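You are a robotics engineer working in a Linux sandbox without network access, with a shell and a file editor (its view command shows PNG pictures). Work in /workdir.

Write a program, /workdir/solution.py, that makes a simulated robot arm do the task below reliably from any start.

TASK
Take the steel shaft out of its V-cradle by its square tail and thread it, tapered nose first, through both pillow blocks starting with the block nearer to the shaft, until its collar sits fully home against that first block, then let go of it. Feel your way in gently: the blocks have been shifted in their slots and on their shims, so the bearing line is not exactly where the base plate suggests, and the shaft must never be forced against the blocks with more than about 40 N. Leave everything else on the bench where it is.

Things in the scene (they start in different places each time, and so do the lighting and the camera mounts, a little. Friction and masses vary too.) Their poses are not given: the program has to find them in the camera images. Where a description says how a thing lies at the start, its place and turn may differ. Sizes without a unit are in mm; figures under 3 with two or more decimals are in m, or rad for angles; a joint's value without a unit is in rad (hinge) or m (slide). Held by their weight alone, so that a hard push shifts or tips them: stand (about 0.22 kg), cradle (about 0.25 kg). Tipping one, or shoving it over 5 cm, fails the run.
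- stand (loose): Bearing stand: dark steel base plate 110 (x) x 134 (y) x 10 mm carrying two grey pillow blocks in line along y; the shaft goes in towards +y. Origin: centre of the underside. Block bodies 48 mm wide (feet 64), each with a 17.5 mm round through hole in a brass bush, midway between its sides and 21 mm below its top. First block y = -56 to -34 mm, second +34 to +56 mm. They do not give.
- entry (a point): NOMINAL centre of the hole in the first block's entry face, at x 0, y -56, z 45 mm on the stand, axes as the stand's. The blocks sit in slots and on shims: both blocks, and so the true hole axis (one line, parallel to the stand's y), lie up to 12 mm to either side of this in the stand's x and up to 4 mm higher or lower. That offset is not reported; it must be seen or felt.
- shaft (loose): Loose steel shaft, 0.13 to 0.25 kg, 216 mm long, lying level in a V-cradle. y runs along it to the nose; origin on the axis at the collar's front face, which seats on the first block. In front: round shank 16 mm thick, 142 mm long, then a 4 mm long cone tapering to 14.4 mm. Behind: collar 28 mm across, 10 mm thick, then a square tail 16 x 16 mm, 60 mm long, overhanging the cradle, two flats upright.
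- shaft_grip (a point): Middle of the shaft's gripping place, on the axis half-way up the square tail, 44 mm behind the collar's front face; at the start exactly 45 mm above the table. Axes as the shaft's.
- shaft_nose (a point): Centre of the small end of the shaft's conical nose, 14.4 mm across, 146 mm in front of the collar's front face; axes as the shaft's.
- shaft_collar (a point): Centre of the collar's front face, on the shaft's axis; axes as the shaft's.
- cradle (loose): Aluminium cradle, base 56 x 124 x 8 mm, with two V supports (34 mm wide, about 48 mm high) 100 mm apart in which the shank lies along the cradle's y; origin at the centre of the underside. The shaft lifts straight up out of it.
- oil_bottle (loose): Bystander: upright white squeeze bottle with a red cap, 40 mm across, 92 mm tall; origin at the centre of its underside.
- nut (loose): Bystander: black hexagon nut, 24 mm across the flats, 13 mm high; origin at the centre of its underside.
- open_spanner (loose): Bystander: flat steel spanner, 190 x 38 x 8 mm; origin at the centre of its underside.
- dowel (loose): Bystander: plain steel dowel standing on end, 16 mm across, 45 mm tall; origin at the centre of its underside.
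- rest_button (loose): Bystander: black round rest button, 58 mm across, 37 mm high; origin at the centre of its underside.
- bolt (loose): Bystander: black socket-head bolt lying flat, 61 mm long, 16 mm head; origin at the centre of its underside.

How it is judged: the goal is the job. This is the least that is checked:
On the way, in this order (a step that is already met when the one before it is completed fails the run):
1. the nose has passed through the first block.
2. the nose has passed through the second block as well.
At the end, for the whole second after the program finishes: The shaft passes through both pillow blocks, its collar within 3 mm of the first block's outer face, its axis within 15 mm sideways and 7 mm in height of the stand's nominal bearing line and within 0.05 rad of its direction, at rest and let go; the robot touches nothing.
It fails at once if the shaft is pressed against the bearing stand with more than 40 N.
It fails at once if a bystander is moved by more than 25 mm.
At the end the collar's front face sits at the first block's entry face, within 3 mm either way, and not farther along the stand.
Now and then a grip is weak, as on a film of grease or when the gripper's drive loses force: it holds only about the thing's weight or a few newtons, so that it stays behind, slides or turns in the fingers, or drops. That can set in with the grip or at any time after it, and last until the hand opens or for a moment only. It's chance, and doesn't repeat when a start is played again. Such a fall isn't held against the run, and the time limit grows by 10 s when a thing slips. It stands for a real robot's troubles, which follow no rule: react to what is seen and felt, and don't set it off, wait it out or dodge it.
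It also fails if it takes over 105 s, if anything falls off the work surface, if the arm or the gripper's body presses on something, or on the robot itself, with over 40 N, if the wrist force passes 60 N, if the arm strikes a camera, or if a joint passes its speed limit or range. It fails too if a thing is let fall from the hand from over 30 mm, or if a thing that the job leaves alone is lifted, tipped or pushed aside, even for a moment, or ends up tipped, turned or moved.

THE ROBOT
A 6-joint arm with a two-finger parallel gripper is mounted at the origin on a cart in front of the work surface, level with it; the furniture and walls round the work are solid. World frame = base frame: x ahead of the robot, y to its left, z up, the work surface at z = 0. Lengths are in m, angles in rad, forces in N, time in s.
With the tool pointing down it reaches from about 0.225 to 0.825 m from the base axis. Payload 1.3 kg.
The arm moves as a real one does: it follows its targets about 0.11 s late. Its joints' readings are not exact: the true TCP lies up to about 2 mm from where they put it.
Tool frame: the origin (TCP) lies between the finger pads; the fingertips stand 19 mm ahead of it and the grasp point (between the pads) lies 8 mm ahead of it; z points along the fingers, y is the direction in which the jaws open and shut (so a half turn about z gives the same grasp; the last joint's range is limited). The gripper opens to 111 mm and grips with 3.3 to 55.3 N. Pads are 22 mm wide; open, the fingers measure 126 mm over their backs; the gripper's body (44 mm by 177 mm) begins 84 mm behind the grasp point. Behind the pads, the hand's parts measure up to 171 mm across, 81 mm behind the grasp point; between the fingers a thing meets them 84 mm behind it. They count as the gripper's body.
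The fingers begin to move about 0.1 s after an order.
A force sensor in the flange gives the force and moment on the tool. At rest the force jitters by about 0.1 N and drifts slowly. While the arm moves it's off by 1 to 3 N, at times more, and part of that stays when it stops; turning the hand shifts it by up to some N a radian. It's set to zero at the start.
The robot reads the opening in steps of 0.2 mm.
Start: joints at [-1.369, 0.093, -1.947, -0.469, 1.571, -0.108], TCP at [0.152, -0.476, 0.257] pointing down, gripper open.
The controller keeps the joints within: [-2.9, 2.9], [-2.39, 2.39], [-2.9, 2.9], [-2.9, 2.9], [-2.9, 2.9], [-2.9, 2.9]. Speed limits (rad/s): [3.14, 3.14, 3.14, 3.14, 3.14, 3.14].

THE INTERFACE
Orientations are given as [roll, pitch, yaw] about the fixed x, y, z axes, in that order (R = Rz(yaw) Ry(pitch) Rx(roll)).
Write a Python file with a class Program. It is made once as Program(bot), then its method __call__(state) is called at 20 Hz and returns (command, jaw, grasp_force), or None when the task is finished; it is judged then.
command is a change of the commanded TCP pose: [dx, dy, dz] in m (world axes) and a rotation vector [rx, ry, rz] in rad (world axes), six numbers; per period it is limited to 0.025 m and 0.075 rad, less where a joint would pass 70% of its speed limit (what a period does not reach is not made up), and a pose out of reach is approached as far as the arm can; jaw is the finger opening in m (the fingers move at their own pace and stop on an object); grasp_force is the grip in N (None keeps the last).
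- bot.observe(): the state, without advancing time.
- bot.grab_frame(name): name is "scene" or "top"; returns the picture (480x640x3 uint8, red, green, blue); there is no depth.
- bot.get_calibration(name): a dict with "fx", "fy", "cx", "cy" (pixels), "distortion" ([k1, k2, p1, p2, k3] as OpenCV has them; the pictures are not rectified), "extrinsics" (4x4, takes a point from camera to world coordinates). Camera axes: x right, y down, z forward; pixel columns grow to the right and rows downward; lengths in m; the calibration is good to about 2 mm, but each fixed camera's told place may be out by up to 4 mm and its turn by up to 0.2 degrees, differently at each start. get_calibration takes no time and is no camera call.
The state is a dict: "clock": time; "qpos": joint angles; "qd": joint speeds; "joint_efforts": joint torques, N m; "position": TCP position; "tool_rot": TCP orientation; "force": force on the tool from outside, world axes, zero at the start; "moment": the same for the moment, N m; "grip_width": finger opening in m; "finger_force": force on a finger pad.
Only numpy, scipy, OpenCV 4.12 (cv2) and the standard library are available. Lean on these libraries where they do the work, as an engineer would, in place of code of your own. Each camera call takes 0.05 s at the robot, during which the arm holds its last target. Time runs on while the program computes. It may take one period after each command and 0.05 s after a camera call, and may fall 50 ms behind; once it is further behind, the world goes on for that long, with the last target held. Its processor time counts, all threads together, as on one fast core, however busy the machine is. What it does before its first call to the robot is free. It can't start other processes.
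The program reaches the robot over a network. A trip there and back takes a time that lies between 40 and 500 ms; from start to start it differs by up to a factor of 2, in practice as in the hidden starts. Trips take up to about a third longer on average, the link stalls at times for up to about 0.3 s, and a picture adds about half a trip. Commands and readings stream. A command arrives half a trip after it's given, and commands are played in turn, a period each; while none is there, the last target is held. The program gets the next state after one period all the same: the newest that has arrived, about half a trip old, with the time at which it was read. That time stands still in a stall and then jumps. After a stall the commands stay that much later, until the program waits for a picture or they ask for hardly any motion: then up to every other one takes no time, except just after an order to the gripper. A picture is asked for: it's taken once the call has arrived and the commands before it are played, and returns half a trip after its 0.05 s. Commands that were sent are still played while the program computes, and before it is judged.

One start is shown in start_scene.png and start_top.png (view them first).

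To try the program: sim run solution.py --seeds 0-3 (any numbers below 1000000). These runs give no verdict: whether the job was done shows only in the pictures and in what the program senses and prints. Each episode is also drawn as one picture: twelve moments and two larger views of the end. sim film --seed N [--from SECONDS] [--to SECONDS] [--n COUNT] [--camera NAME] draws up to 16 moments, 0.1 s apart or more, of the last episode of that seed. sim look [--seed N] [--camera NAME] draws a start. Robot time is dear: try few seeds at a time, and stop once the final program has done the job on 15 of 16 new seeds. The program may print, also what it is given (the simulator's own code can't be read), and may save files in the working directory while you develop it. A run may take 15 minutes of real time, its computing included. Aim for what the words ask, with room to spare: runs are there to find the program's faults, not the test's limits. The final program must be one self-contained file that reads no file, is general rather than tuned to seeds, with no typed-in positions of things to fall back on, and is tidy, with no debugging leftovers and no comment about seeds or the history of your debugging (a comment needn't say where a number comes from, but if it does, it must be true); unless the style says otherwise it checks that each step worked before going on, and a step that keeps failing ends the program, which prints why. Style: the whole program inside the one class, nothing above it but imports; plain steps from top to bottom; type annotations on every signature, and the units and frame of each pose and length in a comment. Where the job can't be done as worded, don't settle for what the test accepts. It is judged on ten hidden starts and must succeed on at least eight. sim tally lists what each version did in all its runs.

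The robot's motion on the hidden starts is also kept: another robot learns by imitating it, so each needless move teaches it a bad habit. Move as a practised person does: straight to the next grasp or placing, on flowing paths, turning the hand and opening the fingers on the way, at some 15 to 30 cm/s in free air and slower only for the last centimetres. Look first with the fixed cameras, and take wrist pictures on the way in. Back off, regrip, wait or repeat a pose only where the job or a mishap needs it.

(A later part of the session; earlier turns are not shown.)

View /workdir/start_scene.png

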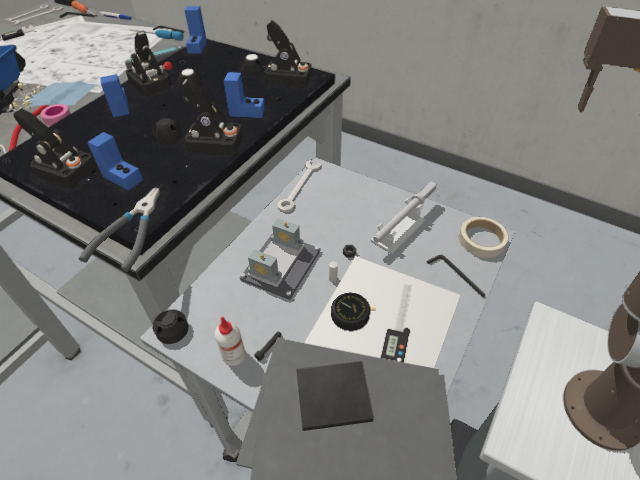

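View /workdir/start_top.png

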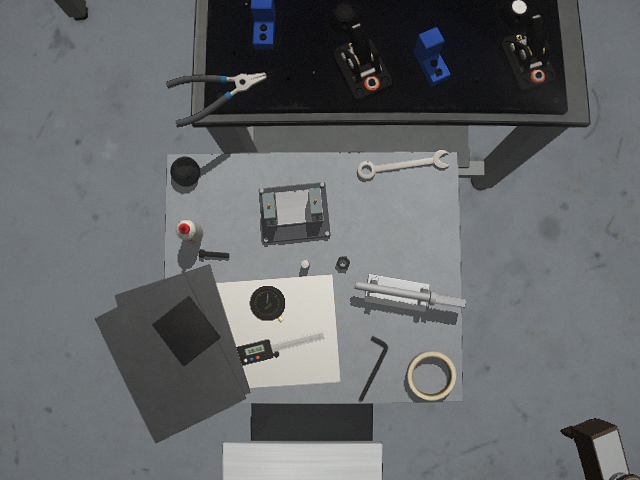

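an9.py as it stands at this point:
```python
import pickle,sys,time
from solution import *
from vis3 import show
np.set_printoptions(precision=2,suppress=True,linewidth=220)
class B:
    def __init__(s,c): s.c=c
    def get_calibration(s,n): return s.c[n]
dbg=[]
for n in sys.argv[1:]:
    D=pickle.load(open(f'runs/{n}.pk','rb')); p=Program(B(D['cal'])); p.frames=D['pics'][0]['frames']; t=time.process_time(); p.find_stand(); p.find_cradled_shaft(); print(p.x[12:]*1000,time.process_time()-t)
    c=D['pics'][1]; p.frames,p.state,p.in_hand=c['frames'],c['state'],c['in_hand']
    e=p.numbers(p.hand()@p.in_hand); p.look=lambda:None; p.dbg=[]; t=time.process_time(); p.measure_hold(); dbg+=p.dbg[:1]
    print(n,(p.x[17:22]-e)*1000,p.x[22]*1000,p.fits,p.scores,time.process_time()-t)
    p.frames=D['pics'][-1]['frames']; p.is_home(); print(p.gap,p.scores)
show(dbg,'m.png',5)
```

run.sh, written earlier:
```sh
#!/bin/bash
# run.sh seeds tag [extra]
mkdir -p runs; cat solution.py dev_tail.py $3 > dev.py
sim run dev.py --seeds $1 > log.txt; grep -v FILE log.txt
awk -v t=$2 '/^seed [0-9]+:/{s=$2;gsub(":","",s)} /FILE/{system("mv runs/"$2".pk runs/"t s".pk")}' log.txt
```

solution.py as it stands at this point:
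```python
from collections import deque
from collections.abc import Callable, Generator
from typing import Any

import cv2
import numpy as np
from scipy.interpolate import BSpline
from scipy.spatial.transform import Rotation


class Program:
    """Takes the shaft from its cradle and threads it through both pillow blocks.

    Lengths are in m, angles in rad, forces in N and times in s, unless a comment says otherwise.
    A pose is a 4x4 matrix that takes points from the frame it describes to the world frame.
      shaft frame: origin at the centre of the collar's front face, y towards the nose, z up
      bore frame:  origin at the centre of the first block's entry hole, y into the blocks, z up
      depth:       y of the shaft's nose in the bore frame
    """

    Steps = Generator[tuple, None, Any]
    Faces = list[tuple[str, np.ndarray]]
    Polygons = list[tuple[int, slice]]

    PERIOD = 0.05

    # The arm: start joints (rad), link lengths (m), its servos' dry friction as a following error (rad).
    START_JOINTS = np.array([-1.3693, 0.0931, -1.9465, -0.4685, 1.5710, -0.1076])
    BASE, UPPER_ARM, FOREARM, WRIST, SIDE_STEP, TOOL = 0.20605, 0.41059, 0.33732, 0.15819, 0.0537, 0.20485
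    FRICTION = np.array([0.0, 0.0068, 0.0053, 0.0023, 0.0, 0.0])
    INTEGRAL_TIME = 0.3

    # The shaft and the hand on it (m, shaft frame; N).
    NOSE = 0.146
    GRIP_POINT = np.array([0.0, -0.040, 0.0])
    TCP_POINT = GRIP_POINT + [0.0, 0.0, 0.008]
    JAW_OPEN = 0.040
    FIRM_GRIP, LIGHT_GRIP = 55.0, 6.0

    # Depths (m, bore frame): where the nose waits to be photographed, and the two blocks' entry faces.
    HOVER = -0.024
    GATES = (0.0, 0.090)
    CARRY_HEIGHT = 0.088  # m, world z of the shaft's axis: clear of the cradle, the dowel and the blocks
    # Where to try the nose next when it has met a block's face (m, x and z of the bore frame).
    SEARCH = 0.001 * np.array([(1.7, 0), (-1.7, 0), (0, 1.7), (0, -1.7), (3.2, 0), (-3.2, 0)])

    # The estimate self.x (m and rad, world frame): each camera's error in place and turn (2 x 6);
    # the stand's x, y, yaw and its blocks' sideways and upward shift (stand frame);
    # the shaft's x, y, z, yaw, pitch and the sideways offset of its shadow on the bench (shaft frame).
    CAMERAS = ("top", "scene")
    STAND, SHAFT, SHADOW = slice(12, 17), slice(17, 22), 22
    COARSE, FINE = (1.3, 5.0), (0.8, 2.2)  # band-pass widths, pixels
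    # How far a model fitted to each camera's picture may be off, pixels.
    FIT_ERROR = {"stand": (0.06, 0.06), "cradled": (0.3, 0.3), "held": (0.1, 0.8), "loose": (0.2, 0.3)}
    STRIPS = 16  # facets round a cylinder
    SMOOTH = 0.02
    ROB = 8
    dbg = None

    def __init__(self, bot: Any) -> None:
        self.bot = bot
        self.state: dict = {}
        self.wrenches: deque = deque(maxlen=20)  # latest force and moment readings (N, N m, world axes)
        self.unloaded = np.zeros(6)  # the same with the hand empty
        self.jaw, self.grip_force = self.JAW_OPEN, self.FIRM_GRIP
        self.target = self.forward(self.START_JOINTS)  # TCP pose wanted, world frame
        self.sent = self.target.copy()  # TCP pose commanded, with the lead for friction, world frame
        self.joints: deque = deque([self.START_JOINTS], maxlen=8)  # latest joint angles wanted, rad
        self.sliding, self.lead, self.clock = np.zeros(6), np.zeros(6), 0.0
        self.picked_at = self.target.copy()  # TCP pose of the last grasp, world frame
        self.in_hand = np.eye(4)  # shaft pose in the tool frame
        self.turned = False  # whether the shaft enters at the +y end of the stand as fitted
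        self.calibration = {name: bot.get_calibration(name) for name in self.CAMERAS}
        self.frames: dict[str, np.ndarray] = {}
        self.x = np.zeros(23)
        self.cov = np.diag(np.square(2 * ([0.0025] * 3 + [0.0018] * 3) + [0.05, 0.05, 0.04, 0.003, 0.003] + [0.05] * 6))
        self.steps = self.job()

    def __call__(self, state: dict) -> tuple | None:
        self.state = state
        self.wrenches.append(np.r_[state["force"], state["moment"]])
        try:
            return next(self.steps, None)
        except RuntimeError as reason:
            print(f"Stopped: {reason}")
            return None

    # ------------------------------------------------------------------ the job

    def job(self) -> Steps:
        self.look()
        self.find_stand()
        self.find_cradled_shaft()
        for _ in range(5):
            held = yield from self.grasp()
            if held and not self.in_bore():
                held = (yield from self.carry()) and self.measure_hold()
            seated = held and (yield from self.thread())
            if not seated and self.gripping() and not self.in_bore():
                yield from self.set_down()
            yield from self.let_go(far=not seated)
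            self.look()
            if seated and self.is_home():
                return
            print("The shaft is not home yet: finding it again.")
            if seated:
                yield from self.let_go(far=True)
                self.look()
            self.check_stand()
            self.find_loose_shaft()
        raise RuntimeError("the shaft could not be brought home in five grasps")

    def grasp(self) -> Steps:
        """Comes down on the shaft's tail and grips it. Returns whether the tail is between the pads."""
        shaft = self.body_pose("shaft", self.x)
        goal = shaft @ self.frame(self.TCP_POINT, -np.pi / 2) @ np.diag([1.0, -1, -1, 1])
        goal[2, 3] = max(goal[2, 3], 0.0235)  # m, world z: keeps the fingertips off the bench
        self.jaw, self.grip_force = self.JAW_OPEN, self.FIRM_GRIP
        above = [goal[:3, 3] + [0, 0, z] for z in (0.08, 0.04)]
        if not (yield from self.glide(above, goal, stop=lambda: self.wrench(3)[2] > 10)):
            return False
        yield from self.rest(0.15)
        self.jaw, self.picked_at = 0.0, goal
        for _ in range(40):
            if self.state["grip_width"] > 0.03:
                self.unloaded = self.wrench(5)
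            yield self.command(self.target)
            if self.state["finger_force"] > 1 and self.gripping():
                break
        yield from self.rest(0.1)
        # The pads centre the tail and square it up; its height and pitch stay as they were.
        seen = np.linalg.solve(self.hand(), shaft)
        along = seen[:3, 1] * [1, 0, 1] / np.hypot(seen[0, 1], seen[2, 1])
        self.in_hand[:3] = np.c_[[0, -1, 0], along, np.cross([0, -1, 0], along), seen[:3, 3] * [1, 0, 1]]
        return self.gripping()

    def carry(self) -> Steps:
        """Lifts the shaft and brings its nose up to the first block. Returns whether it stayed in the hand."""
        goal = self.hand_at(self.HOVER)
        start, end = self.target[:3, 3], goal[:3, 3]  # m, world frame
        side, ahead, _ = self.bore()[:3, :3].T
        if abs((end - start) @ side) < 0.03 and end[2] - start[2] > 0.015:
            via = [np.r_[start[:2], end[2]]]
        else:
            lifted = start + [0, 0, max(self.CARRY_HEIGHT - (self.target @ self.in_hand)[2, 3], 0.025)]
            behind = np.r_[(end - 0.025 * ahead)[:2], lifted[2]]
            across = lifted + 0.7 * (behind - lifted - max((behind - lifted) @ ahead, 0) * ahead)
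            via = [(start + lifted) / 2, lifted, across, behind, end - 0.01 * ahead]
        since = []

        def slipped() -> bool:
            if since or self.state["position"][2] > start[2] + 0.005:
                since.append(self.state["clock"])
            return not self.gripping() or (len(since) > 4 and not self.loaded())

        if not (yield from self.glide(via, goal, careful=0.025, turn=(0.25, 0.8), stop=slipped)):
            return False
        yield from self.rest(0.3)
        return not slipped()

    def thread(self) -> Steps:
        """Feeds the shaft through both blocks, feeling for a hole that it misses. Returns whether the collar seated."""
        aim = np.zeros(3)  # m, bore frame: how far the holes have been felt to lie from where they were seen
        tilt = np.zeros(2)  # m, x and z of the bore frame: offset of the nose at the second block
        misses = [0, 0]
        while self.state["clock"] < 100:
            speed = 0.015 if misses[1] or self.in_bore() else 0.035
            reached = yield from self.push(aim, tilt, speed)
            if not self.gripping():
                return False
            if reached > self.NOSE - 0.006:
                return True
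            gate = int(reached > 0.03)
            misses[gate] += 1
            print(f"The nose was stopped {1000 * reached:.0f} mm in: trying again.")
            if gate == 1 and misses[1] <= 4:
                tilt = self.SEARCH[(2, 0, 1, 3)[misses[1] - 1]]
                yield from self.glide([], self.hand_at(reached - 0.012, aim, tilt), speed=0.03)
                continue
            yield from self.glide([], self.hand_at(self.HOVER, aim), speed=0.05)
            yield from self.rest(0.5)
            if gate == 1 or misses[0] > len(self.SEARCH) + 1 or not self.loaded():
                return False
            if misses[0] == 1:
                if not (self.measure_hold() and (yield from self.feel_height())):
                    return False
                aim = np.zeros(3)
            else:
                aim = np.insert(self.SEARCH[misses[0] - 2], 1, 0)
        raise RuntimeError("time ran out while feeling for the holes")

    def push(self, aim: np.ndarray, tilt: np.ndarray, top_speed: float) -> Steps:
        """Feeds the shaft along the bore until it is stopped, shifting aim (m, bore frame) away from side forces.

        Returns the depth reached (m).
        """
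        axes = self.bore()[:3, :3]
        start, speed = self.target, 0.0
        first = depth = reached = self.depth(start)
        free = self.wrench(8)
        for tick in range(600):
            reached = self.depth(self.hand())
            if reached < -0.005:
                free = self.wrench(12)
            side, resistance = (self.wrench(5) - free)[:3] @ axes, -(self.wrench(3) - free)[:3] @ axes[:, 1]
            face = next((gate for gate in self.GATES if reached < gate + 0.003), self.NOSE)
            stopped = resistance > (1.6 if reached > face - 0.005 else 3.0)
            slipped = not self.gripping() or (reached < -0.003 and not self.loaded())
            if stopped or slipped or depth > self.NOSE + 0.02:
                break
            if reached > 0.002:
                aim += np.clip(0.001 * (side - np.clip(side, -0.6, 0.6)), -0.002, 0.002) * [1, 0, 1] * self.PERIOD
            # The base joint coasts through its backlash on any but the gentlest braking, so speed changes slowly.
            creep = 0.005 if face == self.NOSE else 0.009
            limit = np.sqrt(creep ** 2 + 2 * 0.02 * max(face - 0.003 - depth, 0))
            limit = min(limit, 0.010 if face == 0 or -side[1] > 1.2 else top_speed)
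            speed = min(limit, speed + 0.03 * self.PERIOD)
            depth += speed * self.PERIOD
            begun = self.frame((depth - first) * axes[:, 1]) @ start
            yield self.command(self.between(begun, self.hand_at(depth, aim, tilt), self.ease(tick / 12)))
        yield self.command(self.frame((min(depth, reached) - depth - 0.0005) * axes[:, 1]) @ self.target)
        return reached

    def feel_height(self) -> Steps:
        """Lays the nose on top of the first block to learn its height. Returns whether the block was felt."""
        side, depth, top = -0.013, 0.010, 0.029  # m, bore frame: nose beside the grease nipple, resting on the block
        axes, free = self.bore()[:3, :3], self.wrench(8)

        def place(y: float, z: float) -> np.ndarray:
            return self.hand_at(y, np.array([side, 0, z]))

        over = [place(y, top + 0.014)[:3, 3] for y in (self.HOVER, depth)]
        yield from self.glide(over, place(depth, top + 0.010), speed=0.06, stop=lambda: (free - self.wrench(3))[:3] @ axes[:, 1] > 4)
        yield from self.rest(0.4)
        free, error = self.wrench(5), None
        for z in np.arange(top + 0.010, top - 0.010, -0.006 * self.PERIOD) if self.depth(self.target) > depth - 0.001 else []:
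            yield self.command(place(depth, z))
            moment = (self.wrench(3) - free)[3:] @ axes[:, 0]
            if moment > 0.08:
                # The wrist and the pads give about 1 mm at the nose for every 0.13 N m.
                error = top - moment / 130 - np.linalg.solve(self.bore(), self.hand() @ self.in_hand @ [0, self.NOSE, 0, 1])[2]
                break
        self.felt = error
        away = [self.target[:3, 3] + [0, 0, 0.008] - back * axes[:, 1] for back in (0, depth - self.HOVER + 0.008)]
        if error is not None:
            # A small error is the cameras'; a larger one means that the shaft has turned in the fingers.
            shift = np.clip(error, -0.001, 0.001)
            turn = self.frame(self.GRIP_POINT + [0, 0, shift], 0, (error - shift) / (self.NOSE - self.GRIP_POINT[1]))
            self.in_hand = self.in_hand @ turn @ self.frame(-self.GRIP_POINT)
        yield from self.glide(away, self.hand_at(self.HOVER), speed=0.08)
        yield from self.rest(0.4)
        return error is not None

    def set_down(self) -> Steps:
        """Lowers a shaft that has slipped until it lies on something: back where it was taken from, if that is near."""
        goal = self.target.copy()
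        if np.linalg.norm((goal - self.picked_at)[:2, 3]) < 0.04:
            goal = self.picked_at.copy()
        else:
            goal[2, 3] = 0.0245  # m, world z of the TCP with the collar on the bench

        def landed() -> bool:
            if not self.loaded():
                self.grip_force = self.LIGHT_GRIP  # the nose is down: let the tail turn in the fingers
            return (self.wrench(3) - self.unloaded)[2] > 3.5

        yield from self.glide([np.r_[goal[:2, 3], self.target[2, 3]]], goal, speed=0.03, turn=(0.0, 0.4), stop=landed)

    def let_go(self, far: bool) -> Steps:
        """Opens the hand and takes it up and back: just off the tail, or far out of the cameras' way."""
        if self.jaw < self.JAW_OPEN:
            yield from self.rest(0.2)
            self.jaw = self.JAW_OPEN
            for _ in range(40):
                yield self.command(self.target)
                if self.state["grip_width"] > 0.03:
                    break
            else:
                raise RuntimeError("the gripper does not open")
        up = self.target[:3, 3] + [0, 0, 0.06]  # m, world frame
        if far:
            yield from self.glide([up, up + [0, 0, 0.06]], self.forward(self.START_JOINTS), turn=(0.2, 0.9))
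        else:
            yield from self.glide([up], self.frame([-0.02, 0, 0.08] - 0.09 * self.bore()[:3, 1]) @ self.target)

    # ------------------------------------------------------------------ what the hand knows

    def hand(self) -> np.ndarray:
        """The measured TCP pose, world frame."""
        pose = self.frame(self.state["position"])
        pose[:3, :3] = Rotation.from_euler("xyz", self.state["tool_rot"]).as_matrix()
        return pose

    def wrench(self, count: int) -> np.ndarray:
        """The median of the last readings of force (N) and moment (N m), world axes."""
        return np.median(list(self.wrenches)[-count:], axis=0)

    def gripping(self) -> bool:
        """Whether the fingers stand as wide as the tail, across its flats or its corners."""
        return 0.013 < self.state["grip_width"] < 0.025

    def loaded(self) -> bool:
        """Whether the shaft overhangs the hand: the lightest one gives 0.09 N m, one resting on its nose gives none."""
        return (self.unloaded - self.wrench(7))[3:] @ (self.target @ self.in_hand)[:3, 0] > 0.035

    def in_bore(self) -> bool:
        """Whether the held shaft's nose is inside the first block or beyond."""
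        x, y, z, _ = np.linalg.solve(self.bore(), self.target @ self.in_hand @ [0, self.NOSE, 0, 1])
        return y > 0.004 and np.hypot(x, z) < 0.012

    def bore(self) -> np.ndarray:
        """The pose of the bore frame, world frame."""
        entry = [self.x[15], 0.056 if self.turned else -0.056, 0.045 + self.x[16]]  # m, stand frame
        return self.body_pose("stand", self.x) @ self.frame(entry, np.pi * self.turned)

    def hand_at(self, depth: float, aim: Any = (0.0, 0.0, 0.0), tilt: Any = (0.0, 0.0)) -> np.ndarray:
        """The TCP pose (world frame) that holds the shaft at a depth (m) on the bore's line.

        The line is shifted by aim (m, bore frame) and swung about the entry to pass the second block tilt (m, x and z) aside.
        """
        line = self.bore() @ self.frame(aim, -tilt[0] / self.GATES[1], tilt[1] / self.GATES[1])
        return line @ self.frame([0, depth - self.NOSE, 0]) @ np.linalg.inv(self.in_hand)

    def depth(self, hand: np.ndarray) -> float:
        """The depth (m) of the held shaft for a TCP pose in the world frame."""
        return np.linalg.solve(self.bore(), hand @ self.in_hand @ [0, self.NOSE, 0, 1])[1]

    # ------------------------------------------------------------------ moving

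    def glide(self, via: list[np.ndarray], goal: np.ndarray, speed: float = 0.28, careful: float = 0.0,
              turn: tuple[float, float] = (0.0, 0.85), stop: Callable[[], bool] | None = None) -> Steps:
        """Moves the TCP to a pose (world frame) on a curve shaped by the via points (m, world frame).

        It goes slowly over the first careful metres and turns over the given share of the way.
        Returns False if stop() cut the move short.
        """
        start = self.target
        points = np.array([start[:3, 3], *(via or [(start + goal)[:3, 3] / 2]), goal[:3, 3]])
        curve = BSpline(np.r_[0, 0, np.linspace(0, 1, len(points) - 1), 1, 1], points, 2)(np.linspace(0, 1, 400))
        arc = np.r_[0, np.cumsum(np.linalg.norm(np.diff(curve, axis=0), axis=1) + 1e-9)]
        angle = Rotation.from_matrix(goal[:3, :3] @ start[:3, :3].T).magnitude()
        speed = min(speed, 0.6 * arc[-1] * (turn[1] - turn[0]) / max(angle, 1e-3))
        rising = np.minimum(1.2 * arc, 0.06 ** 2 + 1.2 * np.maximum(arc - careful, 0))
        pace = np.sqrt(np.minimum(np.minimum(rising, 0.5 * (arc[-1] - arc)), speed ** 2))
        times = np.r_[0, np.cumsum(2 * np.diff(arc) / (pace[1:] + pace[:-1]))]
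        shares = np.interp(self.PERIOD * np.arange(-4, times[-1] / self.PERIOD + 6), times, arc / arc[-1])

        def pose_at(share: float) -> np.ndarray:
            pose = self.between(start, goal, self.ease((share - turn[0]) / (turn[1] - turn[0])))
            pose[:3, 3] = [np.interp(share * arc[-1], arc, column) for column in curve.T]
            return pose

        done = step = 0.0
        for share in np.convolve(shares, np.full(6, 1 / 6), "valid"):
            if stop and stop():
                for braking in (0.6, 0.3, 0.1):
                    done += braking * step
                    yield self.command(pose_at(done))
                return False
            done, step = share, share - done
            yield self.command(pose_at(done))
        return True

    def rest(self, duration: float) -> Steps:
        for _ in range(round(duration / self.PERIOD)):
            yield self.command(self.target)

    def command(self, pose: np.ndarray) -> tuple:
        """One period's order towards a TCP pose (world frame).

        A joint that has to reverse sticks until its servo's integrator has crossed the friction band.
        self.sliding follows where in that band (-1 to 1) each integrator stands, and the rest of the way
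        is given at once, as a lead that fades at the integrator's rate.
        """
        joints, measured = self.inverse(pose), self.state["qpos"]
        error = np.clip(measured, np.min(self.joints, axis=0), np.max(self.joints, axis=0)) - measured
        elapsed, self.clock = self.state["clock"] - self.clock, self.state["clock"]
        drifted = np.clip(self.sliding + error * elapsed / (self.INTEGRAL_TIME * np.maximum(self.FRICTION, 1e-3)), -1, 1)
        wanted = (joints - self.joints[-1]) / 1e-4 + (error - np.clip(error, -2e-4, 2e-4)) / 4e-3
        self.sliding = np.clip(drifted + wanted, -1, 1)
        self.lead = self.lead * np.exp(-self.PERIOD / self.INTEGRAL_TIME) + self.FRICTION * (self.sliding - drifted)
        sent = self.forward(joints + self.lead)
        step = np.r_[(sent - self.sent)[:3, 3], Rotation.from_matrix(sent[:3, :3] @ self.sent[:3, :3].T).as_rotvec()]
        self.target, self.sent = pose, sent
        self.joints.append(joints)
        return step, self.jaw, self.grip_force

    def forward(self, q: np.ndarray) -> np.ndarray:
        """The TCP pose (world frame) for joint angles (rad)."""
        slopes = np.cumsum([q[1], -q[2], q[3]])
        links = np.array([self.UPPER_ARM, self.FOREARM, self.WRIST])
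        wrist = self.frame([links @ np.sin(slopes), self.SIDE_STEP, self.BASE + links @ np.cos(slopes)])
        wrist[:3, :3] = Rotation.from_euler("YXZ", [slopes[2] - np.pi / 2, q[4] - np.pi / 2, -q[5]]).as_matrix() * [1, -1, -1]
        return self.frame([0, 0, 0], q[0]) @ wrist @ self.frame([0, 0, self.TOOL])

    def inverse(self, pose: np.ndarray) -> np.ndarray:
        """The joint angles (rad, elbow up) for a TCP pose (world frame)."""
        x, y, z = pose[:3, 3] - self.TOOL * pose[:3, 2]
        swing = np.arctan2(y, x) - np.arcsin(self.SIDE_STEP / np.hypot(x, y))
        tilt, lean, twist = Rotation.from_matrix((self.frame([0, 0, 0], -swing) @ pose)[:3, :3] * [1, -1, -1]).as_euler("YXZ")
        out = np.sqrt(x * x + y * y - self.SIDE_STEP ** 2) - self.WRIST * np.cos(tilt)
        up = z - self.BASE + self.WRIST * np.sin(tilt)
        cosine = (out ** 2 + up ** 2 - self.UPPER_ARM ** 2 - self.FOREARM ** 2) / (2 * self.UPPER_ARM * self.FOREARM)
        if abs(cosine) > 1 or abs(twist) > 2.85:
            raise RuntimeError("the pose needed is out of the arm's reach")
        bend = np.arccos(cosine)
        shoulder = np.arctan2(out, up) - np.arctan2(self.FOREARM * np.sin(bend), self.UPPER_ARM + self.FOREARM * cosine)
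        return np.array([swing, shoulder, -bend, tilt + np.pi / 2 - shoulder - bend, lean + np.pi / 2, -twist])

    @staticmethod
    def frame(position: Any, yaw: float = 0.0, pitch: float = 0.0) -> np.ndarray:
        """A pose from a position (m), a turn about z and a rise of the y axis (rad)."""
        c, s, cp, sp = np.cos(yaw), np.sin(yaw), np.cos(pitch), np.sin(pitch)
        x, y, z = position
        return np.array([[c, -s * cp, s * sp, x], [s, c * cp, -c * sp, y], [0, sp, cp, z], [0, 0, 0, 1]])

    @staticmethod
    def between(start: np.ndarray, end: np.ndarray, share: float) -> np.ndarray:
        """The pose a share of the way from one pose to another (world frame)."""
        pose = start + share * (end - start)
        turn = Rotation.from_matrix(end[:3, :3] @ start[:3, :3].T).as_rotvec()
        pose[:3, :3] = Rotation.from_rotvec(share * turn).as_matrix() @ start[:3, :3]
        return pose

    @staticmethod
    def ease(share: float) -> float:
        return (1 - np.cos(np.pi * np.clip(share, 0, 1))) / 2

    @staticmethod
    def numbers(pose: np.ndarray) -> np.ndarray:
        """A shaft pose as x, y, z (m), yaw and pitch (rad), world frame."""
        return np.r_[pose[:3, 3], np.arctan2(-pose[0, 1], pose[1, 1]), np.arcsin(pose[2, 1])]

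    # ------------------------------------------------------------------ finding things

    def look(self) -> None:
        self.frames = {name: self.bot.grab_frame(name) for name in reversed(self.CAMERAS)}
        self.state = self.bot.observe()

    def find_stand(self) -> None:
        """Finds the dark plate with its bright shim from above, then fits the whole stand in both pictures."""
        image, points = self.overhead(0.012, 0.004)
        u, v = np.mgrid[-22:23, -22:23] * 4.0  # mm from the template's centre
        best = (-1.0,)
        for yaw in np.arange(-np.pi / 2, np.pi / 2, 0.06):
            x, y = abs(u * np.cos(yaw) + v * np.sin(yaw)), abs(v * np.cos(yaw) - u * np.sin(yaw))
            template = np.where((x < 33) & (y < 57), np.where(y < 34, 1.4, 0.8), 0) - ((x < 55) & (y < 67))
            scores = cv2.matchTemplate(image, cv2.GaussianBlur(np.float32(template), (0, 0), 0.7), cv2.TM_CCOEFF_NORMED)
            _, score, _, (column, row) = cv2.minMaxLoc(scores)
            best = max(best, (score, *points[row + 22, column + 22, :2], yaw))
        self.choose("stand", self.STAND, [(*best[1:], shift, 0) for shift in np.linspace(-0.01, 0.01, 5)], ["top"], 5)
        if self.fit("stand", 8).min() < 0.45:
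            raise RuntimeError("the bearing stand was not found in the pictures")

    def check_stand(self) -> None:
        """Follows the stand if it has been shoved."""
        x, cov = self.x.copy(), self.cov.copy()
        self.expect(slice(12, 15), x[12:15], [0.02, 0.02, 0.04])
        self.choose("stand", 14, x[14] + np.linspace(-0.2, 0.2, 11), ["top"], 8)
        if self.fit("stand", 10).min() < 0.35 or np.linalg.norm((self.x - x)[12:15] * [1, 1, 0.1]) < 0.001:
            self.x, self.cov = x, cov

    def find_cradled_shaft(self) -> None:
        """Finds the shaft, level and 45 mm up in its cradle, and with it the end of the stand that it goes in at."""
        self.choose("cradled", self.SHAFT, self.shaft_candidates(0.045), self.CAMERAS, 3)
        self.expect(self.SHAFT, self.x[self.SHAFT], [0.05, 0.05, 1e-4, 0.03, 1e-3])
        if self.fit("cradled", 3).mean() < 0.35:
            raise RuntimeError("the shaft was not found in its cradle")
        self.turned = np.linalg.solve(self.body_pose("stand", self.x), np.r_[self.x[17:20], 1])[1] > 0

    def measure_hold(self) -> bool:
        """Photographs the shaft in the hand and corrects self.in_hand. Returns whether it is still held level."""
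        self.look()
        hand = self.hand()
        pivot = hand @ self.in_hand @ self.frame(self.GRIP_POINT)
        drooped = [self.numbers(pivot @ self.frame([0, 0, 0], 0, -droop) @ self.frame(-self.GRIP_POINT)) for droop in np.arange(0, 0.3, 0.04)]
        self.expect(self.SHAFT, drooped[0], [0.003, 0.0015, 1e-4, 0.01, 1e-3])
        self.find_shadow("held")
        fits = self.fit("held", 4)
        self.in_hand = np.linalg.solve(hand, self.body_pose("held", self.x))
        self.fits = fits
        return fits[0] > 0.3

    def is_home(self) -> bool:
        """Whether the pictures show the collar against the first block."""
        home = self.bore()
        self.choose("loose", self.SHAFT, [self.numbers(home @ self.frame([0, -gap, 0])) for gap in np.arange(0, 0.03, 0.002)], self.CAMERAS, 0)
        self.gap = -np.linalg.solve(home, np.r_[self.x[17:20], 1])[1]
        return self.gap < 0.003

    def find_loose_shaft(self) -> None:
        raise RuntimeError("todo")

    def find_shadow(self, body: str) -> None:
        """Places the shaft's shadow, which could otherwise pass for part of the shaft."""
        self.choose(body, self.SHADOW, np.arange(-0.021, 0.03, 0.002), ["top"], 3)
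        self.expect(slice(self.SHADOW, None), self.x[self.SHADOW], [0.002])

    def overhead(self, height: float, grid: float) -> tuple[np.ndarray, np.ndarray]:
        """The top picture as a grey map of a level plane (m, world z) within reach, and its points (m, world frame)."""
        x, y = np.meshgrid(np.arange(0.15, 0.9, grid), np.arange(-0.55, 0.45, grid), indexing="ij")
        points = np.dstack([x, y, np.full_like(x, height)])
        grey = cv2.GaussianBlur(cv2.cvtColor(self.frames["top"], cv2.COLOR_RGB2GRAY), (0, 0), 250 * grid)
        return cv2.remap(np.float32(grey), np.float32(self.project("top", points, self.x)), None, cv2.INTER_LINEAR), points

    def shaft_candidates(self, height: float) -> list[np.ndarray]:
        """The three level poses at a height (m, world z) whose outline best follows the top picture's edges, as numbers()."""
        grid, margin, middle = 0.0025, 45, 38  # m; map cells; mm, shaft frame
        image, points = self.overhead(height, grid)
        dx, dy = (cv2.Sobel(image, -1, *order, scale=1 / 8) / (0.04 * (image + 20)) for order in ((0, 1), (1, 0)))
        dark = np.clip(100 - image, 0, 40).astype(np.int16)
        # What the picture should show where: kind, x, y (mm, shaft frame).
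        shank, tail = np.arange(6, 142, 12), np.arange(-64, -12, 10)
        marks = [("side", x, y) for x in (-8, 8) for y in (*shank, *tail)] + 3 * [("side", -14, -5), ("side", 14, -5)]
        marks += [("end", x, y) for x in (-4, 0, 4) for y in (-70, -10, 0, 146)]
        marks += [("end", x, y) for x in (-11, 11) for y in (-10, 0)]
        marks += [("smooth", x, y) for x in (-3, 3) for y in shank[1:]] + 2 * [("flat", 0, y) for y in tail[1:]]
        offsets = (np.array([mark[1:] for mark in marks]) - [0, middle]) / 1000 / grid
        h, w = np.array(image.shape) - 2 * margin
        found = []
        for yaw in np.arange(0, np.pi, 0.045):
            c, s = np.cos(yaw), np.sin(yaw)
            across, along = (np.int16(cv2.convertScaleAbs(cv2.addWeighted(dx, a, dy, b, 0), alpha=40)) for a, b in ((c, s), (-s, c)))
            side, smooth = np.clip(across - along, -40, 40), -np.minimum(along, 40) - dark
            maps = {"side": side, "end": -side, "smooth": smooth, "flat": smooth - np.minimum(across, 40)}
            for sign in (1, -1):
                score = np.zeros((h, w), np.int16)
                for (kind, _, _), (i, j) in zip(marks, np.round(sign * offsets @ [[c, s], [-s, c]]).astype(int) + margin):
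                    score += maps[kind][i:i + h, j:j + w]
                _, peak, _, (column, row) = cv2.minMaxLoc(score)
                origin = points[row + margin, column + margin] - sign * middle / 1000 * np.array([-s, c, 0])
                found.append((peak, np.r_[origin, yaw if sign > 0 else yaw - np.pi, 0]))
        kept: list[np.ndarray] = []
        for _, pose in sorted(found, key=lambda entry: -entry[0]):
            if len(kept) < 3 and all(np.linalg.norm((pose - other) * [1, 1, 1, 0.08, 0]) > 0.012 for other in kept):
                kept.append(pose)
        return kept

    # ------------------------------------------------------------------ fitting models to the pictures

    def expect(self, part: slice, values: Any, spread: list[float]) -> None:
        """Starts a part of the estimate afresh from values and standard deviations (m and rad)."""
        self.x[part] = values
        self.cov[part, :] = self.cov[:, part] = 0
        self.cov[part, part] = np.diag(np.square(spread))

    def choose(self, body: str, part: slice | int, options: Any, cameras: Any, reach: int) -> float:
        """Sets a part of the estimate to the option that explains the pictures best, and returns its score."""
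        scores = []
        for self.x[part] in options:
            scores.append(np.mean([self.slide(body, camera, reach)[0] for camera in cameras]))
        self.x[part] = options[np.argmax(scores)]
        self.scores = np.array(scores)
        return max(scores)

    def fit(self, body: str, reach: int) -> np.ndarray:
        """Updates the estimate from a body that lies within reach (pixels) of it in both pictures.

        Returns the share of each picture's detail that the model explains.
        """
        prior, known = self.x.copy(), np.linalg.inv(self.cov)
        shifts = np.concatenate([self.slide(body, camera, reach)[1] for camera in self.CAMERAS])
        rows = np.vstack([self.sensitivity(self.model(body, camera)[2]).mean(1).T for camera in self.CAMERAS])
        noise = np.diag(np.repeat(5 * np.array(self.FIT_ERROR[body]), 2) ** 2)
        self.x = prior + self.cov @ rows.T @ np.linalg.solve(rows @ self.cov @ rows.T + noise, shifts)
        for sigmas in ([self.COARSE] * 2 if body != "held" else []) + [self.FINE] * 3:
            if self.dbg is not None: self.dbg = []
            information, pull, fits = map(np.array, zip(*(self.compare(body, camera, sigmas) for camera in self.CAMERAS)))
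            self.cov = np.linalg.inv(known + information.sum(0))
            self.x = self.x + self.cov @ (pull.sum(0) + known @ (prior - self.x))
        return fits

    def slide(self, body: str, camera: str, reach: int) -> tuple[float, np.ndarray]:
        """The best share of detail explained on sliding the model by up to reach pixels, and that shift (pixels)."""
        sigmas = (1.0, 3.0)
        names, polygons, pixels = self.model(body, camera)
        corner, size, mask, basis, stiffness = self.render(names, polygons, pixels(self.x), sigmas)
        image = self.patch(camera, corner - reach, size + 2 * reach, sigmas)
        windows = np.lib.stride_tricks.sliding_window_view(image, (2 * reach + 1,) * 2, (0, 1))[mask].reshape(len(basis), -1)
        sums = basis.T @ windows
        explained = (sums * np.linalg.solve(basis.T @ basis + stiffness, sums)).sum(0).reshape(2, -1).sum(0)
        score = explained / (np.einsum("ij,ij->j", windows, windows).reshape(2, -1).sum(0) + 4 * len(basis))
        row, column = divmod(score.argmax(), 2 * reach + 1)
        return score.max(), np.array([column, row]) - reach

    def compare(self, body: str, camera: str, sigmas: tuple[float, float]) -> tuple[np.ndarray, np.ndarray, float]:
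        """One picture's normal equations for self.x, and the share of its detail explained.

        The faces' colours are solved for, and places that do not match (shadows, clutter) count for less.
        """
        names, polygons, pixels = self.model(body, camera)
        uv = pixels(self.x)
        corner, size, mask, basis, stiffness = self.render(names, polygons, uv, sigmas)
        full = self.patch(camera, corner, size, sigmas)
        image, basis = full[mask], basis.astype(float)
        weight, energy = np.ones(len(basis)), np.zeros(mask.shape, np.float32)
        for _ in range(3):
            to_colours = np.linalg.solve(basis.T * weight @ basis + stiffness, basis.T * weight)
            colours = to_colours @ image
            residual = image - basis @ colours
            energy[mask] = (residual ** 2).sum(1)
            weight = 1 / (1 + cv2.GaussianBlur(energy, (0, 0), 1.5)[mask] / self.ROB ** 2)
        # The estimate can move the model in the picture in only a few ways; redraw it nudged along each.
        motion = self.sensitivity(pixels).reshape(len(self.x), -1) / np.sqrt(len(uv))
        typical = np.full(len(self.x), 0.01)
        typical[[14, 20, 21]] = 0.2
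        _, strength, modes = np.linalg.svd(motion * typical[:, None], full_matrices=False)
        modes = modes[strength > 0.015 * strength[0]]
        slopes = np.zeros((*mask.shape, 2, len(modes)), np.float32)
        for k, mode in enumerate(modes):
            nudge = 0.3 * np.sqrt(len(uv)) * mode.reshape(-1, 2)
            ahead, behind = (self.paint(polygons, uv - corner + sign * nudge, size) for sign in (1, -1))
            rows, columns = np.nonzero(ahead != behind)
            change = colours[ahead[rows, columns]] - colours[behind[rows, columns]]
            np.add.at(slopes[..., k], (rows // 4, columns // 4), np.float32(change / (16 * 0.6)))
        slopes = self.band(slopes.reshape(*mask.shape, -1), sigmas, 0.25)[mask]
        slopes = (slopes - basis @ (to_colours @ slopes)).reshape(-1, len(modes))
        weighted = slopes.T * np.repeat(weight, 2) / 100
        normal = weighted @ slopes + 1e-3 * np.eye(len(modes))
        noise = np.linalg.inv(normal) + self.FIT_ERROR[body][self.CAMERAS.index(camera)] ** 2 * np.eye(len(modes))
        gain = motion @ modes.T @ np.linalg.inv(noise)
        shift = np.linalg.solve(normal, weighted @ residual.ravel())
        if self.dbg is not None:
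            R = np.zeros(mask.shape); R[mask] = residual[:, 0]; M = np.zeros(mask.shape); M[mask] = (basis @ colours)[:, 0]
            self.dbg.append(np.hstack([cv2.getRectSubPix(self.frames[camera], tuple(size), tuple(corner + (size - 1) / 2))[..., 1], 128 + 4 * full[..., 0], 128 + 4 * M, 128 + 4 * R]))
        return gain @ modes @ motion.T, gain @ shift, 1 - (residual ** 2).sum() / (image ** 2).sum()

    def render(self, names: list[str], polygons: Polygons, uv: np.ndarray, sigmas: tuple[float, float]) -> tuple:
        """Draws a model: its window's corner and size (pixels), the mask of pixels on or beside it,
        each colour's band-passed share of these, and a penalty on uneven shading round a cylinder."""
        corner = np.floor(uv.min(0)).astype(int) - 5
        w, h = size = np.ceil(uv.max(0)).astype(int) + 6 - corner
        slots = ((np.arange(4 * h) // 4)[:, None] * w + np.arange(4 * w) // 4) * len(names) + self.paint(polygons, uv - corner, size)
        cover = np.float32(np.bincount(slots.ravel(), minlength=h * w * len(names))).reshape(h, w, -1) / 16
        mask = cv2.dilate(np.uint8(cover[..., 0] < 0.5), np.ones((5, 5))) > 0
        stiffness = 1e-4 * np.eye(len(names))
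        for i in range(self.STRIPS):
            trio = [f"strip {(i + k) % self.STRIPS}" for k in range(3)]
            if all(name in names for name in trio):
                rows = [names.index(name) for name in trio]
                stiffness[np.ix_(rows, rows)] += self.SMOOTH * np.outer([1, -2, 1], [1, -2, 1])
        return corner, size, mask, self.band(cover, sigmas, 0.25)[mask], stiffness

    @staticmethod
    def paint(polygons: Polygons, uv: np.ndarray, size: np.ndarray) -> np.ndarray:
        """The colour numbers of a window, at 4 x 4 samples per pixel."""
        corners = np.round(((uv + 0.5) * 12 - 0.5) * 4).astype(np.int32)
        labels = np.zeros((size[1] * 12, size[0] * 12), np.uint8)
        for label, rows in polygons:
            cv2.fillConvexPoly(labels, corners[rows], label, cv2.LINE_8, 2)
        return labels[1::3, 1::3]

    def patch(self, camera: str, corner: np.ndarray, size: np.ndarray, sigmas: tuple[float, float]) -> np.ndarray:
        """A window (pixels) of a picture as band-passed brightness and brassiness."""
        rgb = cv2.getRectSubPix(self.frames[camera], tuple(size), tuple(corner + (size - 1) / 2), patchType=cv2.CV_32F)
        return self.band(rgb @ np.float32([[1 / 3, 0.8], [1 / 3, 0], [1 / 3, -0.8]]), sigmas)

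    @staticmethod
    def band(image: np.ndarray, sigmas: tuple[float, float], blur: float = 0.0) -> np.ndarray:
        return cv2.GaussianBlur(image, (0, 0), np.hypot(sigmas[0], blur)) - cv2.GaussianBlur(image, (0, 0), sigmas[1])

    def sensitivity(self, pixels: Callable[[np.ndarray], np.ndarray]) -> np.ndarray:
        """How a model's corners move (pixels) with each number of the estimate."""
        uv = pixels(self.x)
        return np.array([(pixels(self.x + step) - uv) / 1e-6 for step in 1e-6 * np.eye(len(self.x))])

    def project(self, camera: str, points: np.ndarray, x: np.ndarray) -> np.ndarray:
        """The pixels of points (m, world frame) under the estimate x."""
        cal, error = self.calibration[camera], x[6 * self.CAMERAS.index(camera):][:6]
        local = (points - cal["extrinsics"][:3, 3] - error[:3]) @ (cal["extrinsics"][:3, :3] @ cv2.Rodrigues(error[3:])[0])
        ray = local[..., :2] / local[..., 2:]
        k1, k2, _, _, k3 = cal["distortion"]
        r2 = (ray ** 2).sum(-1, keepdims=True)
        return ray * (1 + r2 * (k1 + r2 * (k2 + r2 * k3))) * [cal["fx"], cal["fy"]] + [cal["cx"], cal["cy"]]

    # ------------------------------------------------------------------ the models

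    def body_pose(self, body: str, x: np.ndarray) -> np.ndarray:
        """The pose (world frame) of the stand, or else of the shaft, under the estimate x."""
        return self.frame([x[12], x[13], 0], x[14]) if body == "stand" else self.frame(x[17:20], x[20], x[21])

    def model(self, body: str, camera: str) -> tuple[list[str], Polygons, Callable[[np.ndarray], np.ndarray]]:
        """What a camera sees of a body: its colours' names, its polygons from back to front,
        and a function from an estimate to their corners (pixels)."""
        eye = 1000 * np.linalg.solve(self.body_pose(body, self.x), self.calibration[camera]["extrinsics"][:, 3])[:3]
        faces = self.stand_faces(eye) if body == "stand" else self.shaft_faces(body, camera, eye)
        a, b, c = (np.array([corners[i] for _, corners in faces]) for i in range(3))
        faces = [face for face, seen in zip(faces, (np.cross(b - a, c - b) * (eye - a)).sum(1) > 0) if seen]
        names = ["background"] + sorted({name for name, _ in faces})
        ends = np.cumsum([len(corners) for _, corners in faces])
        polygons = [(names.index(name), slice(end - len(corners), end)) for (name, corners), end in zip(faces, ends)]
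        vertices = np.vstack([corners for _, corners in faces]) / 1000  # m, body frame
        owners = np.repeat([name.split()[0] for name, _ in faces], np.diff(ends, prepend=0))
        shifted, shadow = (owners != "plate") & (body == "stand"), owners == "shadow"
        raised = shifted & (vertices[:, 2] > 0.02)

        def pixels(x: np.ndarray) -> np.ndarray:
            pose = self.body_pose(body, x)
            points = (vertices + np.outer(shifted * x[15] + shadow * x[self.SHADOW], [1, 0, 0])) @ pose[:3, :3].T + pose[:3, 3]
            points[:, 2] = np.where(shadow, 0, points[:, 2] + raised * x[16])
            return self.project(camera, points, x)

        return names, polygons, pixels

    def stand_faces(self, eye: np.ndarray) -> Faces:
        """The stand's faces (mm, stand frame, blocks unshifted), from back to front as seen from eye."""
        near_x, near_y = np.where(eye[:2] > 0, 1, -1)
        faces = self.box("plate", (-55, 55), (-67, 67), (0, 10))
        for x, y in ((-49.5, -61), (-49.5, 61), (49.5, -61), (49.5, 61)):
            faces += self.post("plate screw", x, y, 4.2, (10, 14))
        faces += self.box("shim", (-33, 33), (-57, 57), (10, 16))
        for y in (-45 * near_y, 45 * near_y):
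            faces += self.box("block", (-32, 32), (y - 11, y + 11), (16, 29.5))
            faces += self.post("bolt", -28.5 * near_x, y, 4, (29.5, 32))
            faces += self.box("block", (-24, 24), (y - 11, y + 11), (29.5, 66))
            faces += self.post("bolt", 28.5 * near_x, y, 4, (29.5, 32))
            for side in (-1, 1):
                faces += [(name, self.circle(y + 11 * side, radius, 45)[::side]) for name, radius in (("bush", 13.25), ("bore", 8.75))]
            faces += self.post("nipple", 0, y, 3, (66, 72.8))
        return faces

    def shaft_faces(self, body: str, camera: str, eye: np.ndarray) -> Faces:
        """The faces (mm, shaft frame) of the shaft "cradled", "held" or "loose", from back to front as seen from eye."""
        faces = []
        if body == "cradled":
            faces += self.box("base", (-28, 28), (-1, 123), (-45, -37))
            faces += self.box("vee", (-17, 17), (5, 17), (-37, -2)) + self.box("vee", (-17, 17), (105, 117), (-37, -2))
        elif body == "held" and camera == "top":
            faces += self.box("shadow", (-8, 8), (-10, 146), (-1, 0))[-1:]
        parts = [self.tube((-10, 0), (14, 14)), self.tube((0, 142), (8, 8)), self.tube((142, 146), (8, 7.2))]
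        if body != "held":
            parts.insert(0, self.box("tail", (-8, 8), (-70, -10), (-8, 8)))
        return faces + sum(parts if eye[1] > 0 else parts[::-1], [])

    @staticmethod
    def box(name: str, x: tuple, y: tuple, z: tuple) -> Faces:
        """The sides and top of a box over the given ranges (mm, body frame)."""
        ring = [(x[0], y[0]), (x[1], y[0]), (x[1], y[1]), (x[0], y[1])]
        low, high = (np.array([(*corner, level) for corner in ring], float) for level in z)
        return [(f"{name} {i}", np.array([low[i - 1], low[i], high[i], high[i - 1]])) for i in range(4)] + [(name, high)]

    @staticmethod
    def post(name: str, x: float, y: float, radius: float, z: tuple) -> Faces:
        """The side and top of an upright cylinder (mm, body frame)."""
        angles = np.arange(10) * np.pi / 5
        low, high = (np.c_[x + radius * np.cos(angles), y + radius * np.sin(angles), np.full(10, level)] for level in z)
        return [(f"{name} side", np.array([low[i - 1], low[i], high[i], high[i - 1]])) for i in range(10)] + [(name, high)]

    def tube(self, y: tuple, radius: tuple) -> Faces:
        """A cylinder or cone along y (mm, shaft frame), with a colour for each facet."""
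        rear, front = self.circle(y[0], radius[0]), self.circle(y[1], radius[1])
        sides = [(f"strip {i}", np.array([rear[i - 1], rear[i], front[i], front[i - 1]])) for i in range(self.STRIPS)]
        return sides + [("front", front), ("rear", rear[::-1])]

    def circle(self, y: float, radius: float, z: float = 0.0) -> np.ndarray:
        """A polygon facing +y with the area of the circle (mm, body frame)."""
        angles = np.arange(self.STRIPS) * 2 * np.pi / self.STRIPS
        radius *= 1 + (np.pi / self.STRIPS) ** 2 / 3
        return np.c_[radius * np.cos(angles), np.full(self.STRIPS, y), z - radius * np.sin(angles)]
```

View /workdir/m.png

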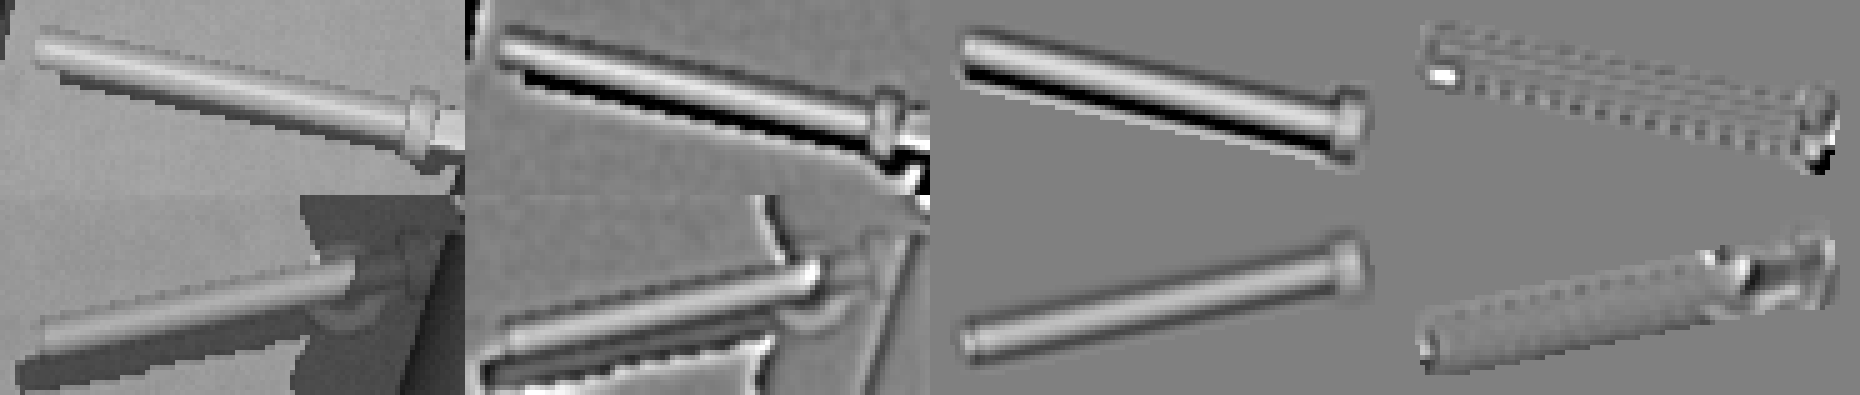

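```bash
cd /workdir; export OMP_NUM_THREADS=1 OPENBLAS_NUM_THREADS=1; python3 - <<'E'
s=open('solution.py').read()
def rep(a,b,n=1):
    global s
    assert s.count(a)>=1,a
    s=s.replace(a,b)
rep('''        score = explained / (np.einsum("ij,ij->j", windows, windows).reshape(2, -1).sum(0) + 4 * len(basis))
''','''        # Wherever its shadow is put, a held shaft is judged against the same amount of detail.
        score = explained / (1e5 if body == "held" else np.einsum("ij,ij->j", windows, windows).reshape(2, -1).sum(0) + 4 * len(basis))
''')
rep('''        names, polygons, pixels = self.model(body, camera)
        corner, size, mask, basis, stiffness = self.render(names, polygons, pixels(self.x), sigmas)''','''        names, polygons, pixels = self.model(body, camera)
        corner, size, mask, basis, stiffness = self.render(names, polygons, pixels(self.x), sigmas, self.hidden(body, camera))''')
rep("self.render(names, polygons, uv, sigmas)\n","self.render(names, polygons, uv, sigmas, self.hidden(body, camera))\n")
rep("uv: np.ndarray, sigmas: tuple[float, float]) -> tuple:","uv: np.ndarray, sigmas: tuple[float, float], hidden: np.ndarray | None) -> tuple:")
rep('''        mask = cv2.dilate(np.uint8(cover[..., 0] < 0.5), np.ones((5, 5))) > 0
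''','''        mask = cv2.dilate(np.uint8(cover[..., 0] < 0.5), np.ones((5, 5)))
        if hidden is not None:
            cv2.fillConvexPoly(mask, cv2.convexHull(np.int32(np.round(hidden - corner))), 0)
        mask = mask > 0
''')
rep('''    def render(self''','''    def hidden(self, body: str, camera: str) -> np.ndarray | None:
        """Pixels whose hull covers the stand, which may hide a part of a loose shaft."""
        if body != "loose":
            return None
        corners = [(x, y * end, z, 1) for x in (-0.06, 0.06) for y in (-1, 1) for end, z in ((0.072, 0), (0.06, 0.072))]  # m, stand frame
        return self.project(camera, (corners @ self.body_pose("stand", self.x).T)[:, :3], self.x)

    def render(self''')
open('solution.py','w').write(s)
E
python3 an9.py c0 c1
cat > dev_cal.py <<'E'
def _job(s):
    s.look(); s.find_stand(); s.find_cradled_shaft(); print(s.x[12:]*1000)
    yield from s.grasp(); yield from s.carry()
    e=s.numbers(s.hand()@s.in_hand); s.measure_hold(); print('held',(s.x[17:22]-e)*1000,s.fits)
    keep=s.in_hand.copy()
    for z in (-.022,.03):
        yield from s.glide([],s.hand_at(s.HOVER,(0,0,z)),speed=.1); yield from s.rest(.5); s.look()
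    yield from s.feel_height(); s.notes['h']=s.felt; print('felt',s.felt and s.felt*1000)
    ok=yield from s.thread()
    yield from s.let_go(False); s.look(); print(s.is_home(),s.gap,s.scores)
Program.job=_job
E
./run.sh 2-7 c dev_cal.py
```

```text
[ 649.27   97.07 -197.92    7.58    3.1   460.27 -232.19   45.   -172.57    0.03    0.  ] 1.168009926
c0 [-1.98 -1.24 -0.   -0.14 -0.01] -16.195460404894668 [0.81 0.42] [5.05 5.14 5.14 5.15 5.15 5.15 5.15 5.14 5.14 5.13 5.12 5.11 5.1  5.01 4.94 5.07 5.08 5.06 5.08 5.09 5.09 5.08 5.06 5.08 5.08 5.06] 0.1950171249999999
0.020000000000000028 [0.35 0.38 0.4  0.41 0.39 0.36 0.37 0.38 0.4  0.41 0.41 0.41 0.41 0.41 0.41]
[ 655.42   96.03  179.11   -4.99    0.18  432.86 -273.19   45.     74.77    0.      0.  ] 0.9618592920000002
c1 [ 1.59  2.46  0.    8.39 -0.02] -6.4757080011782815 [0.55 0.43] [1.57 1.69 1.74 1.71 1.65 1.9  1.93 1.95 1.95 1.94 1.91 1.86 1.75 1.57 1.41 1.41 1.5  1.55 1.52 1.42 1.4  1.41 1.41 1.4  1.38 1.37] 0.19019688899999965
0.012000000000000005 [0.46 0.43 0.4  0.34 0.32 0.41 0.47 0.42 0.36 0.29 0.25 0.2  0.13 0.12 0.14]
seed 2: ran (33.4 s, 1.18 s of it while the program computed)
  peaks (forces smoothed over 0.04 s; joint_speed as a share of its limit): {'wrist_N': 5.74, 'joint_speed': 0.4}
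  printed:
    [ 657.94   41.99 -164.99    2.25    1.45  519.05 -243.87   45.    -90.12    0.01    0.  ]
    4.7 grasp -> True
    7.0 carry -> True
    held [ 1.27 -1.95  1.55  1.27  0.65] [0.83 0.68]
    16.7 feel_height -> True
    felt -0.8042774852633563
    28.9 push -> 146.23
    28.9 thread -> True
    31.2 let_go -> None
    True -0.0 [0.54 0.5  0.45 0.41 0.39 0.38 0.37 0.37 0.38 0.39 0.4  0.39 0.37 0.35 0.33]
seed 3: ran (51.63 s, 0.97 s of it while the program computed)
  peaks (forces smoothed over 0.04 s; joint_speed as a share of its limit): {'wrist_N': 5.25, 'joint_speed': 0.31}
  printed:
    [ 643.74   88.63   33.61   -9.77   -0.88  461.37 -250.94   45.    261.83   -0.03    0.  ]
    4.3 grasp -> True
    7.0 carry -> True
    held [ 0.04 -1.91  1.29  3.35 -0.66] [0.81 0.42]
    16.8 feel_height -> True
    felt -0.9907133744220358
    20.2 push -> 1.27
    The nose was stopped 1 mm in: trying again.
    28.2 feel_height -> True
    31.4 push -> -0.58
    The nose was stopped -1 mm in: trying again.
    35.9 push -> -0.63
    The nose was stopped -1 mm in: trying again.
    47.6 push -> 145.07
    47.6 thread -> True
    49.7 let_go -> None
    True 1.7337545345362118e-18 [0.77 0.71 0.68 0.63 0.59 0.54 0.49 0.47 0.45 0.44 0.44 0.43 0.41 0.39 0.37]
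seed 4: ran (32.17 s, 0.85 s of it while the program computed)
  peaks (forces smoothed over 0.04 s; joint_speed as a share of its limit): {'wrist_N': 5.34, 'joint_speed': 0.42}
  printed:
    [ 645.74   17.76 -169.28    2.43   -1.3   401.32 -274.96   45.01 -263.47    0.05    0.  ]
    4.3 grasp -> True
    7.1 carry -> True
    held [ -0.22  -5.97   0.79 -12.04  -0.86] [0.88 0.52]
    17.4 feel_height -> True
    felt -0.6626447638331013
    28.0 push -> 144.86
    28.0 thread -> True
    30.1 let_go -> None
    True -0.0 [0.84 0.82 0.79 0.76 0.72 0.69 0.66 0.63 0.61 0.58 0.55 0.52 0.49 0.47 0.46]
seed 5: ran (32.01 s, 0.88 s of it while the program computed)
  peaks (forces smoothed over 0.04 s; joint_speed as a share of its limit): {'wrist_N': 5.5, 'joint_speed': 0.32}
  printed:
    [ 627.65    2.76  -86.58  -10.92   -0.53  445.85 -249.85   45.01   14.46    0.02    0.  ]
    4.6 grasp -> True
    7.0 carry -> True
    held [ 0.92  0.21 -0.08  7.78  0.97] [0.76 0.57]
    17.3 feel_height -> True
    felt -0.19111013725616952
    27.9 push -> 145.57
    27.9 thread -> True
    30.0 let_go -> None
    True -3.132353875309582e-18 [0.65 0.63 0.59 0.56 0.54 0.53 0.53 0.52 0.52 0.51 0.49 0.47 0.45 0.42 0.4 ]
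seed 6: ran (34.1 s, 0.96 s of it while the program computed)
  peaks (forces smoothed over 0.04 s; joint_speed as a share of its limit): {'wrist_N': 6.45, 'joint_speed': 0.4}
  printed:
    [ 641.6    10.18  -49.82   11.62    1.19  422.53 -279.19   45.   -124.88   -0.01    0.  ]
    4.5 grasp -> True
    7.2 carry -> True
    held [ 2.91  2.17  1.66 18.07 -0.15] [0.84 0.69]
    18.0 feel_height -> True
    felt -0.5061341745930641
    29.6 push -> 146.66
    29.6 thread -> True
    31.9 let_go -> None
    True -3.4650657240589904e-18 [0.83 0.8  0.75 0.69 0.66 0.63 0.62 0.61 0.61 0.6  0.59 0.58 0.57 0.54 0.52]
seed 7: ran (33.22 s, 0.92 s of it while the program computed)
  peaks (forces smoothed over 0.04 s; joint_speed as a share of its limit): {'wrist_N': 5.66, 'joint_speed': 0.38}
  printed:
    [ 608.57   62.59 -110.16   -5.08    3.23  460.75 -306.38   45.     97.95   -0.02    0.  ]
    4.6 grasp -> True
    7.2 carry -> True
    held [ 2.18  0.88  1.74  5.67 -0.87] [0.84 0.64]
    17.7 feel_height -> True
    felt -0.533957366810417
    29.0 push -> 147.9
    29.0 thread -> True
    31.2 let_go -> None
    True -0.0 [0.87 0.83 0.79 0.75 0.71 0.67 0.63 0.61 0.59 0.57 0.54 0.52 0.48 0.45 0.43]
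seed 2 drawn, picture: /workdir/pics/film_25_2.png
seed 3 drawn, picture: /workdir/pics/film_25_3.png
seed 4 drawn, picture: /workdir/pics/film_25_4.png
seed 5 drawn, picture: /workdir/pics/film_25_5.png
seed 6 drawn, picture: /workdir/pics/film_25_6.png
seed 7 drawn, picture: /workdir/pics/film_25_7.png
6 run
```

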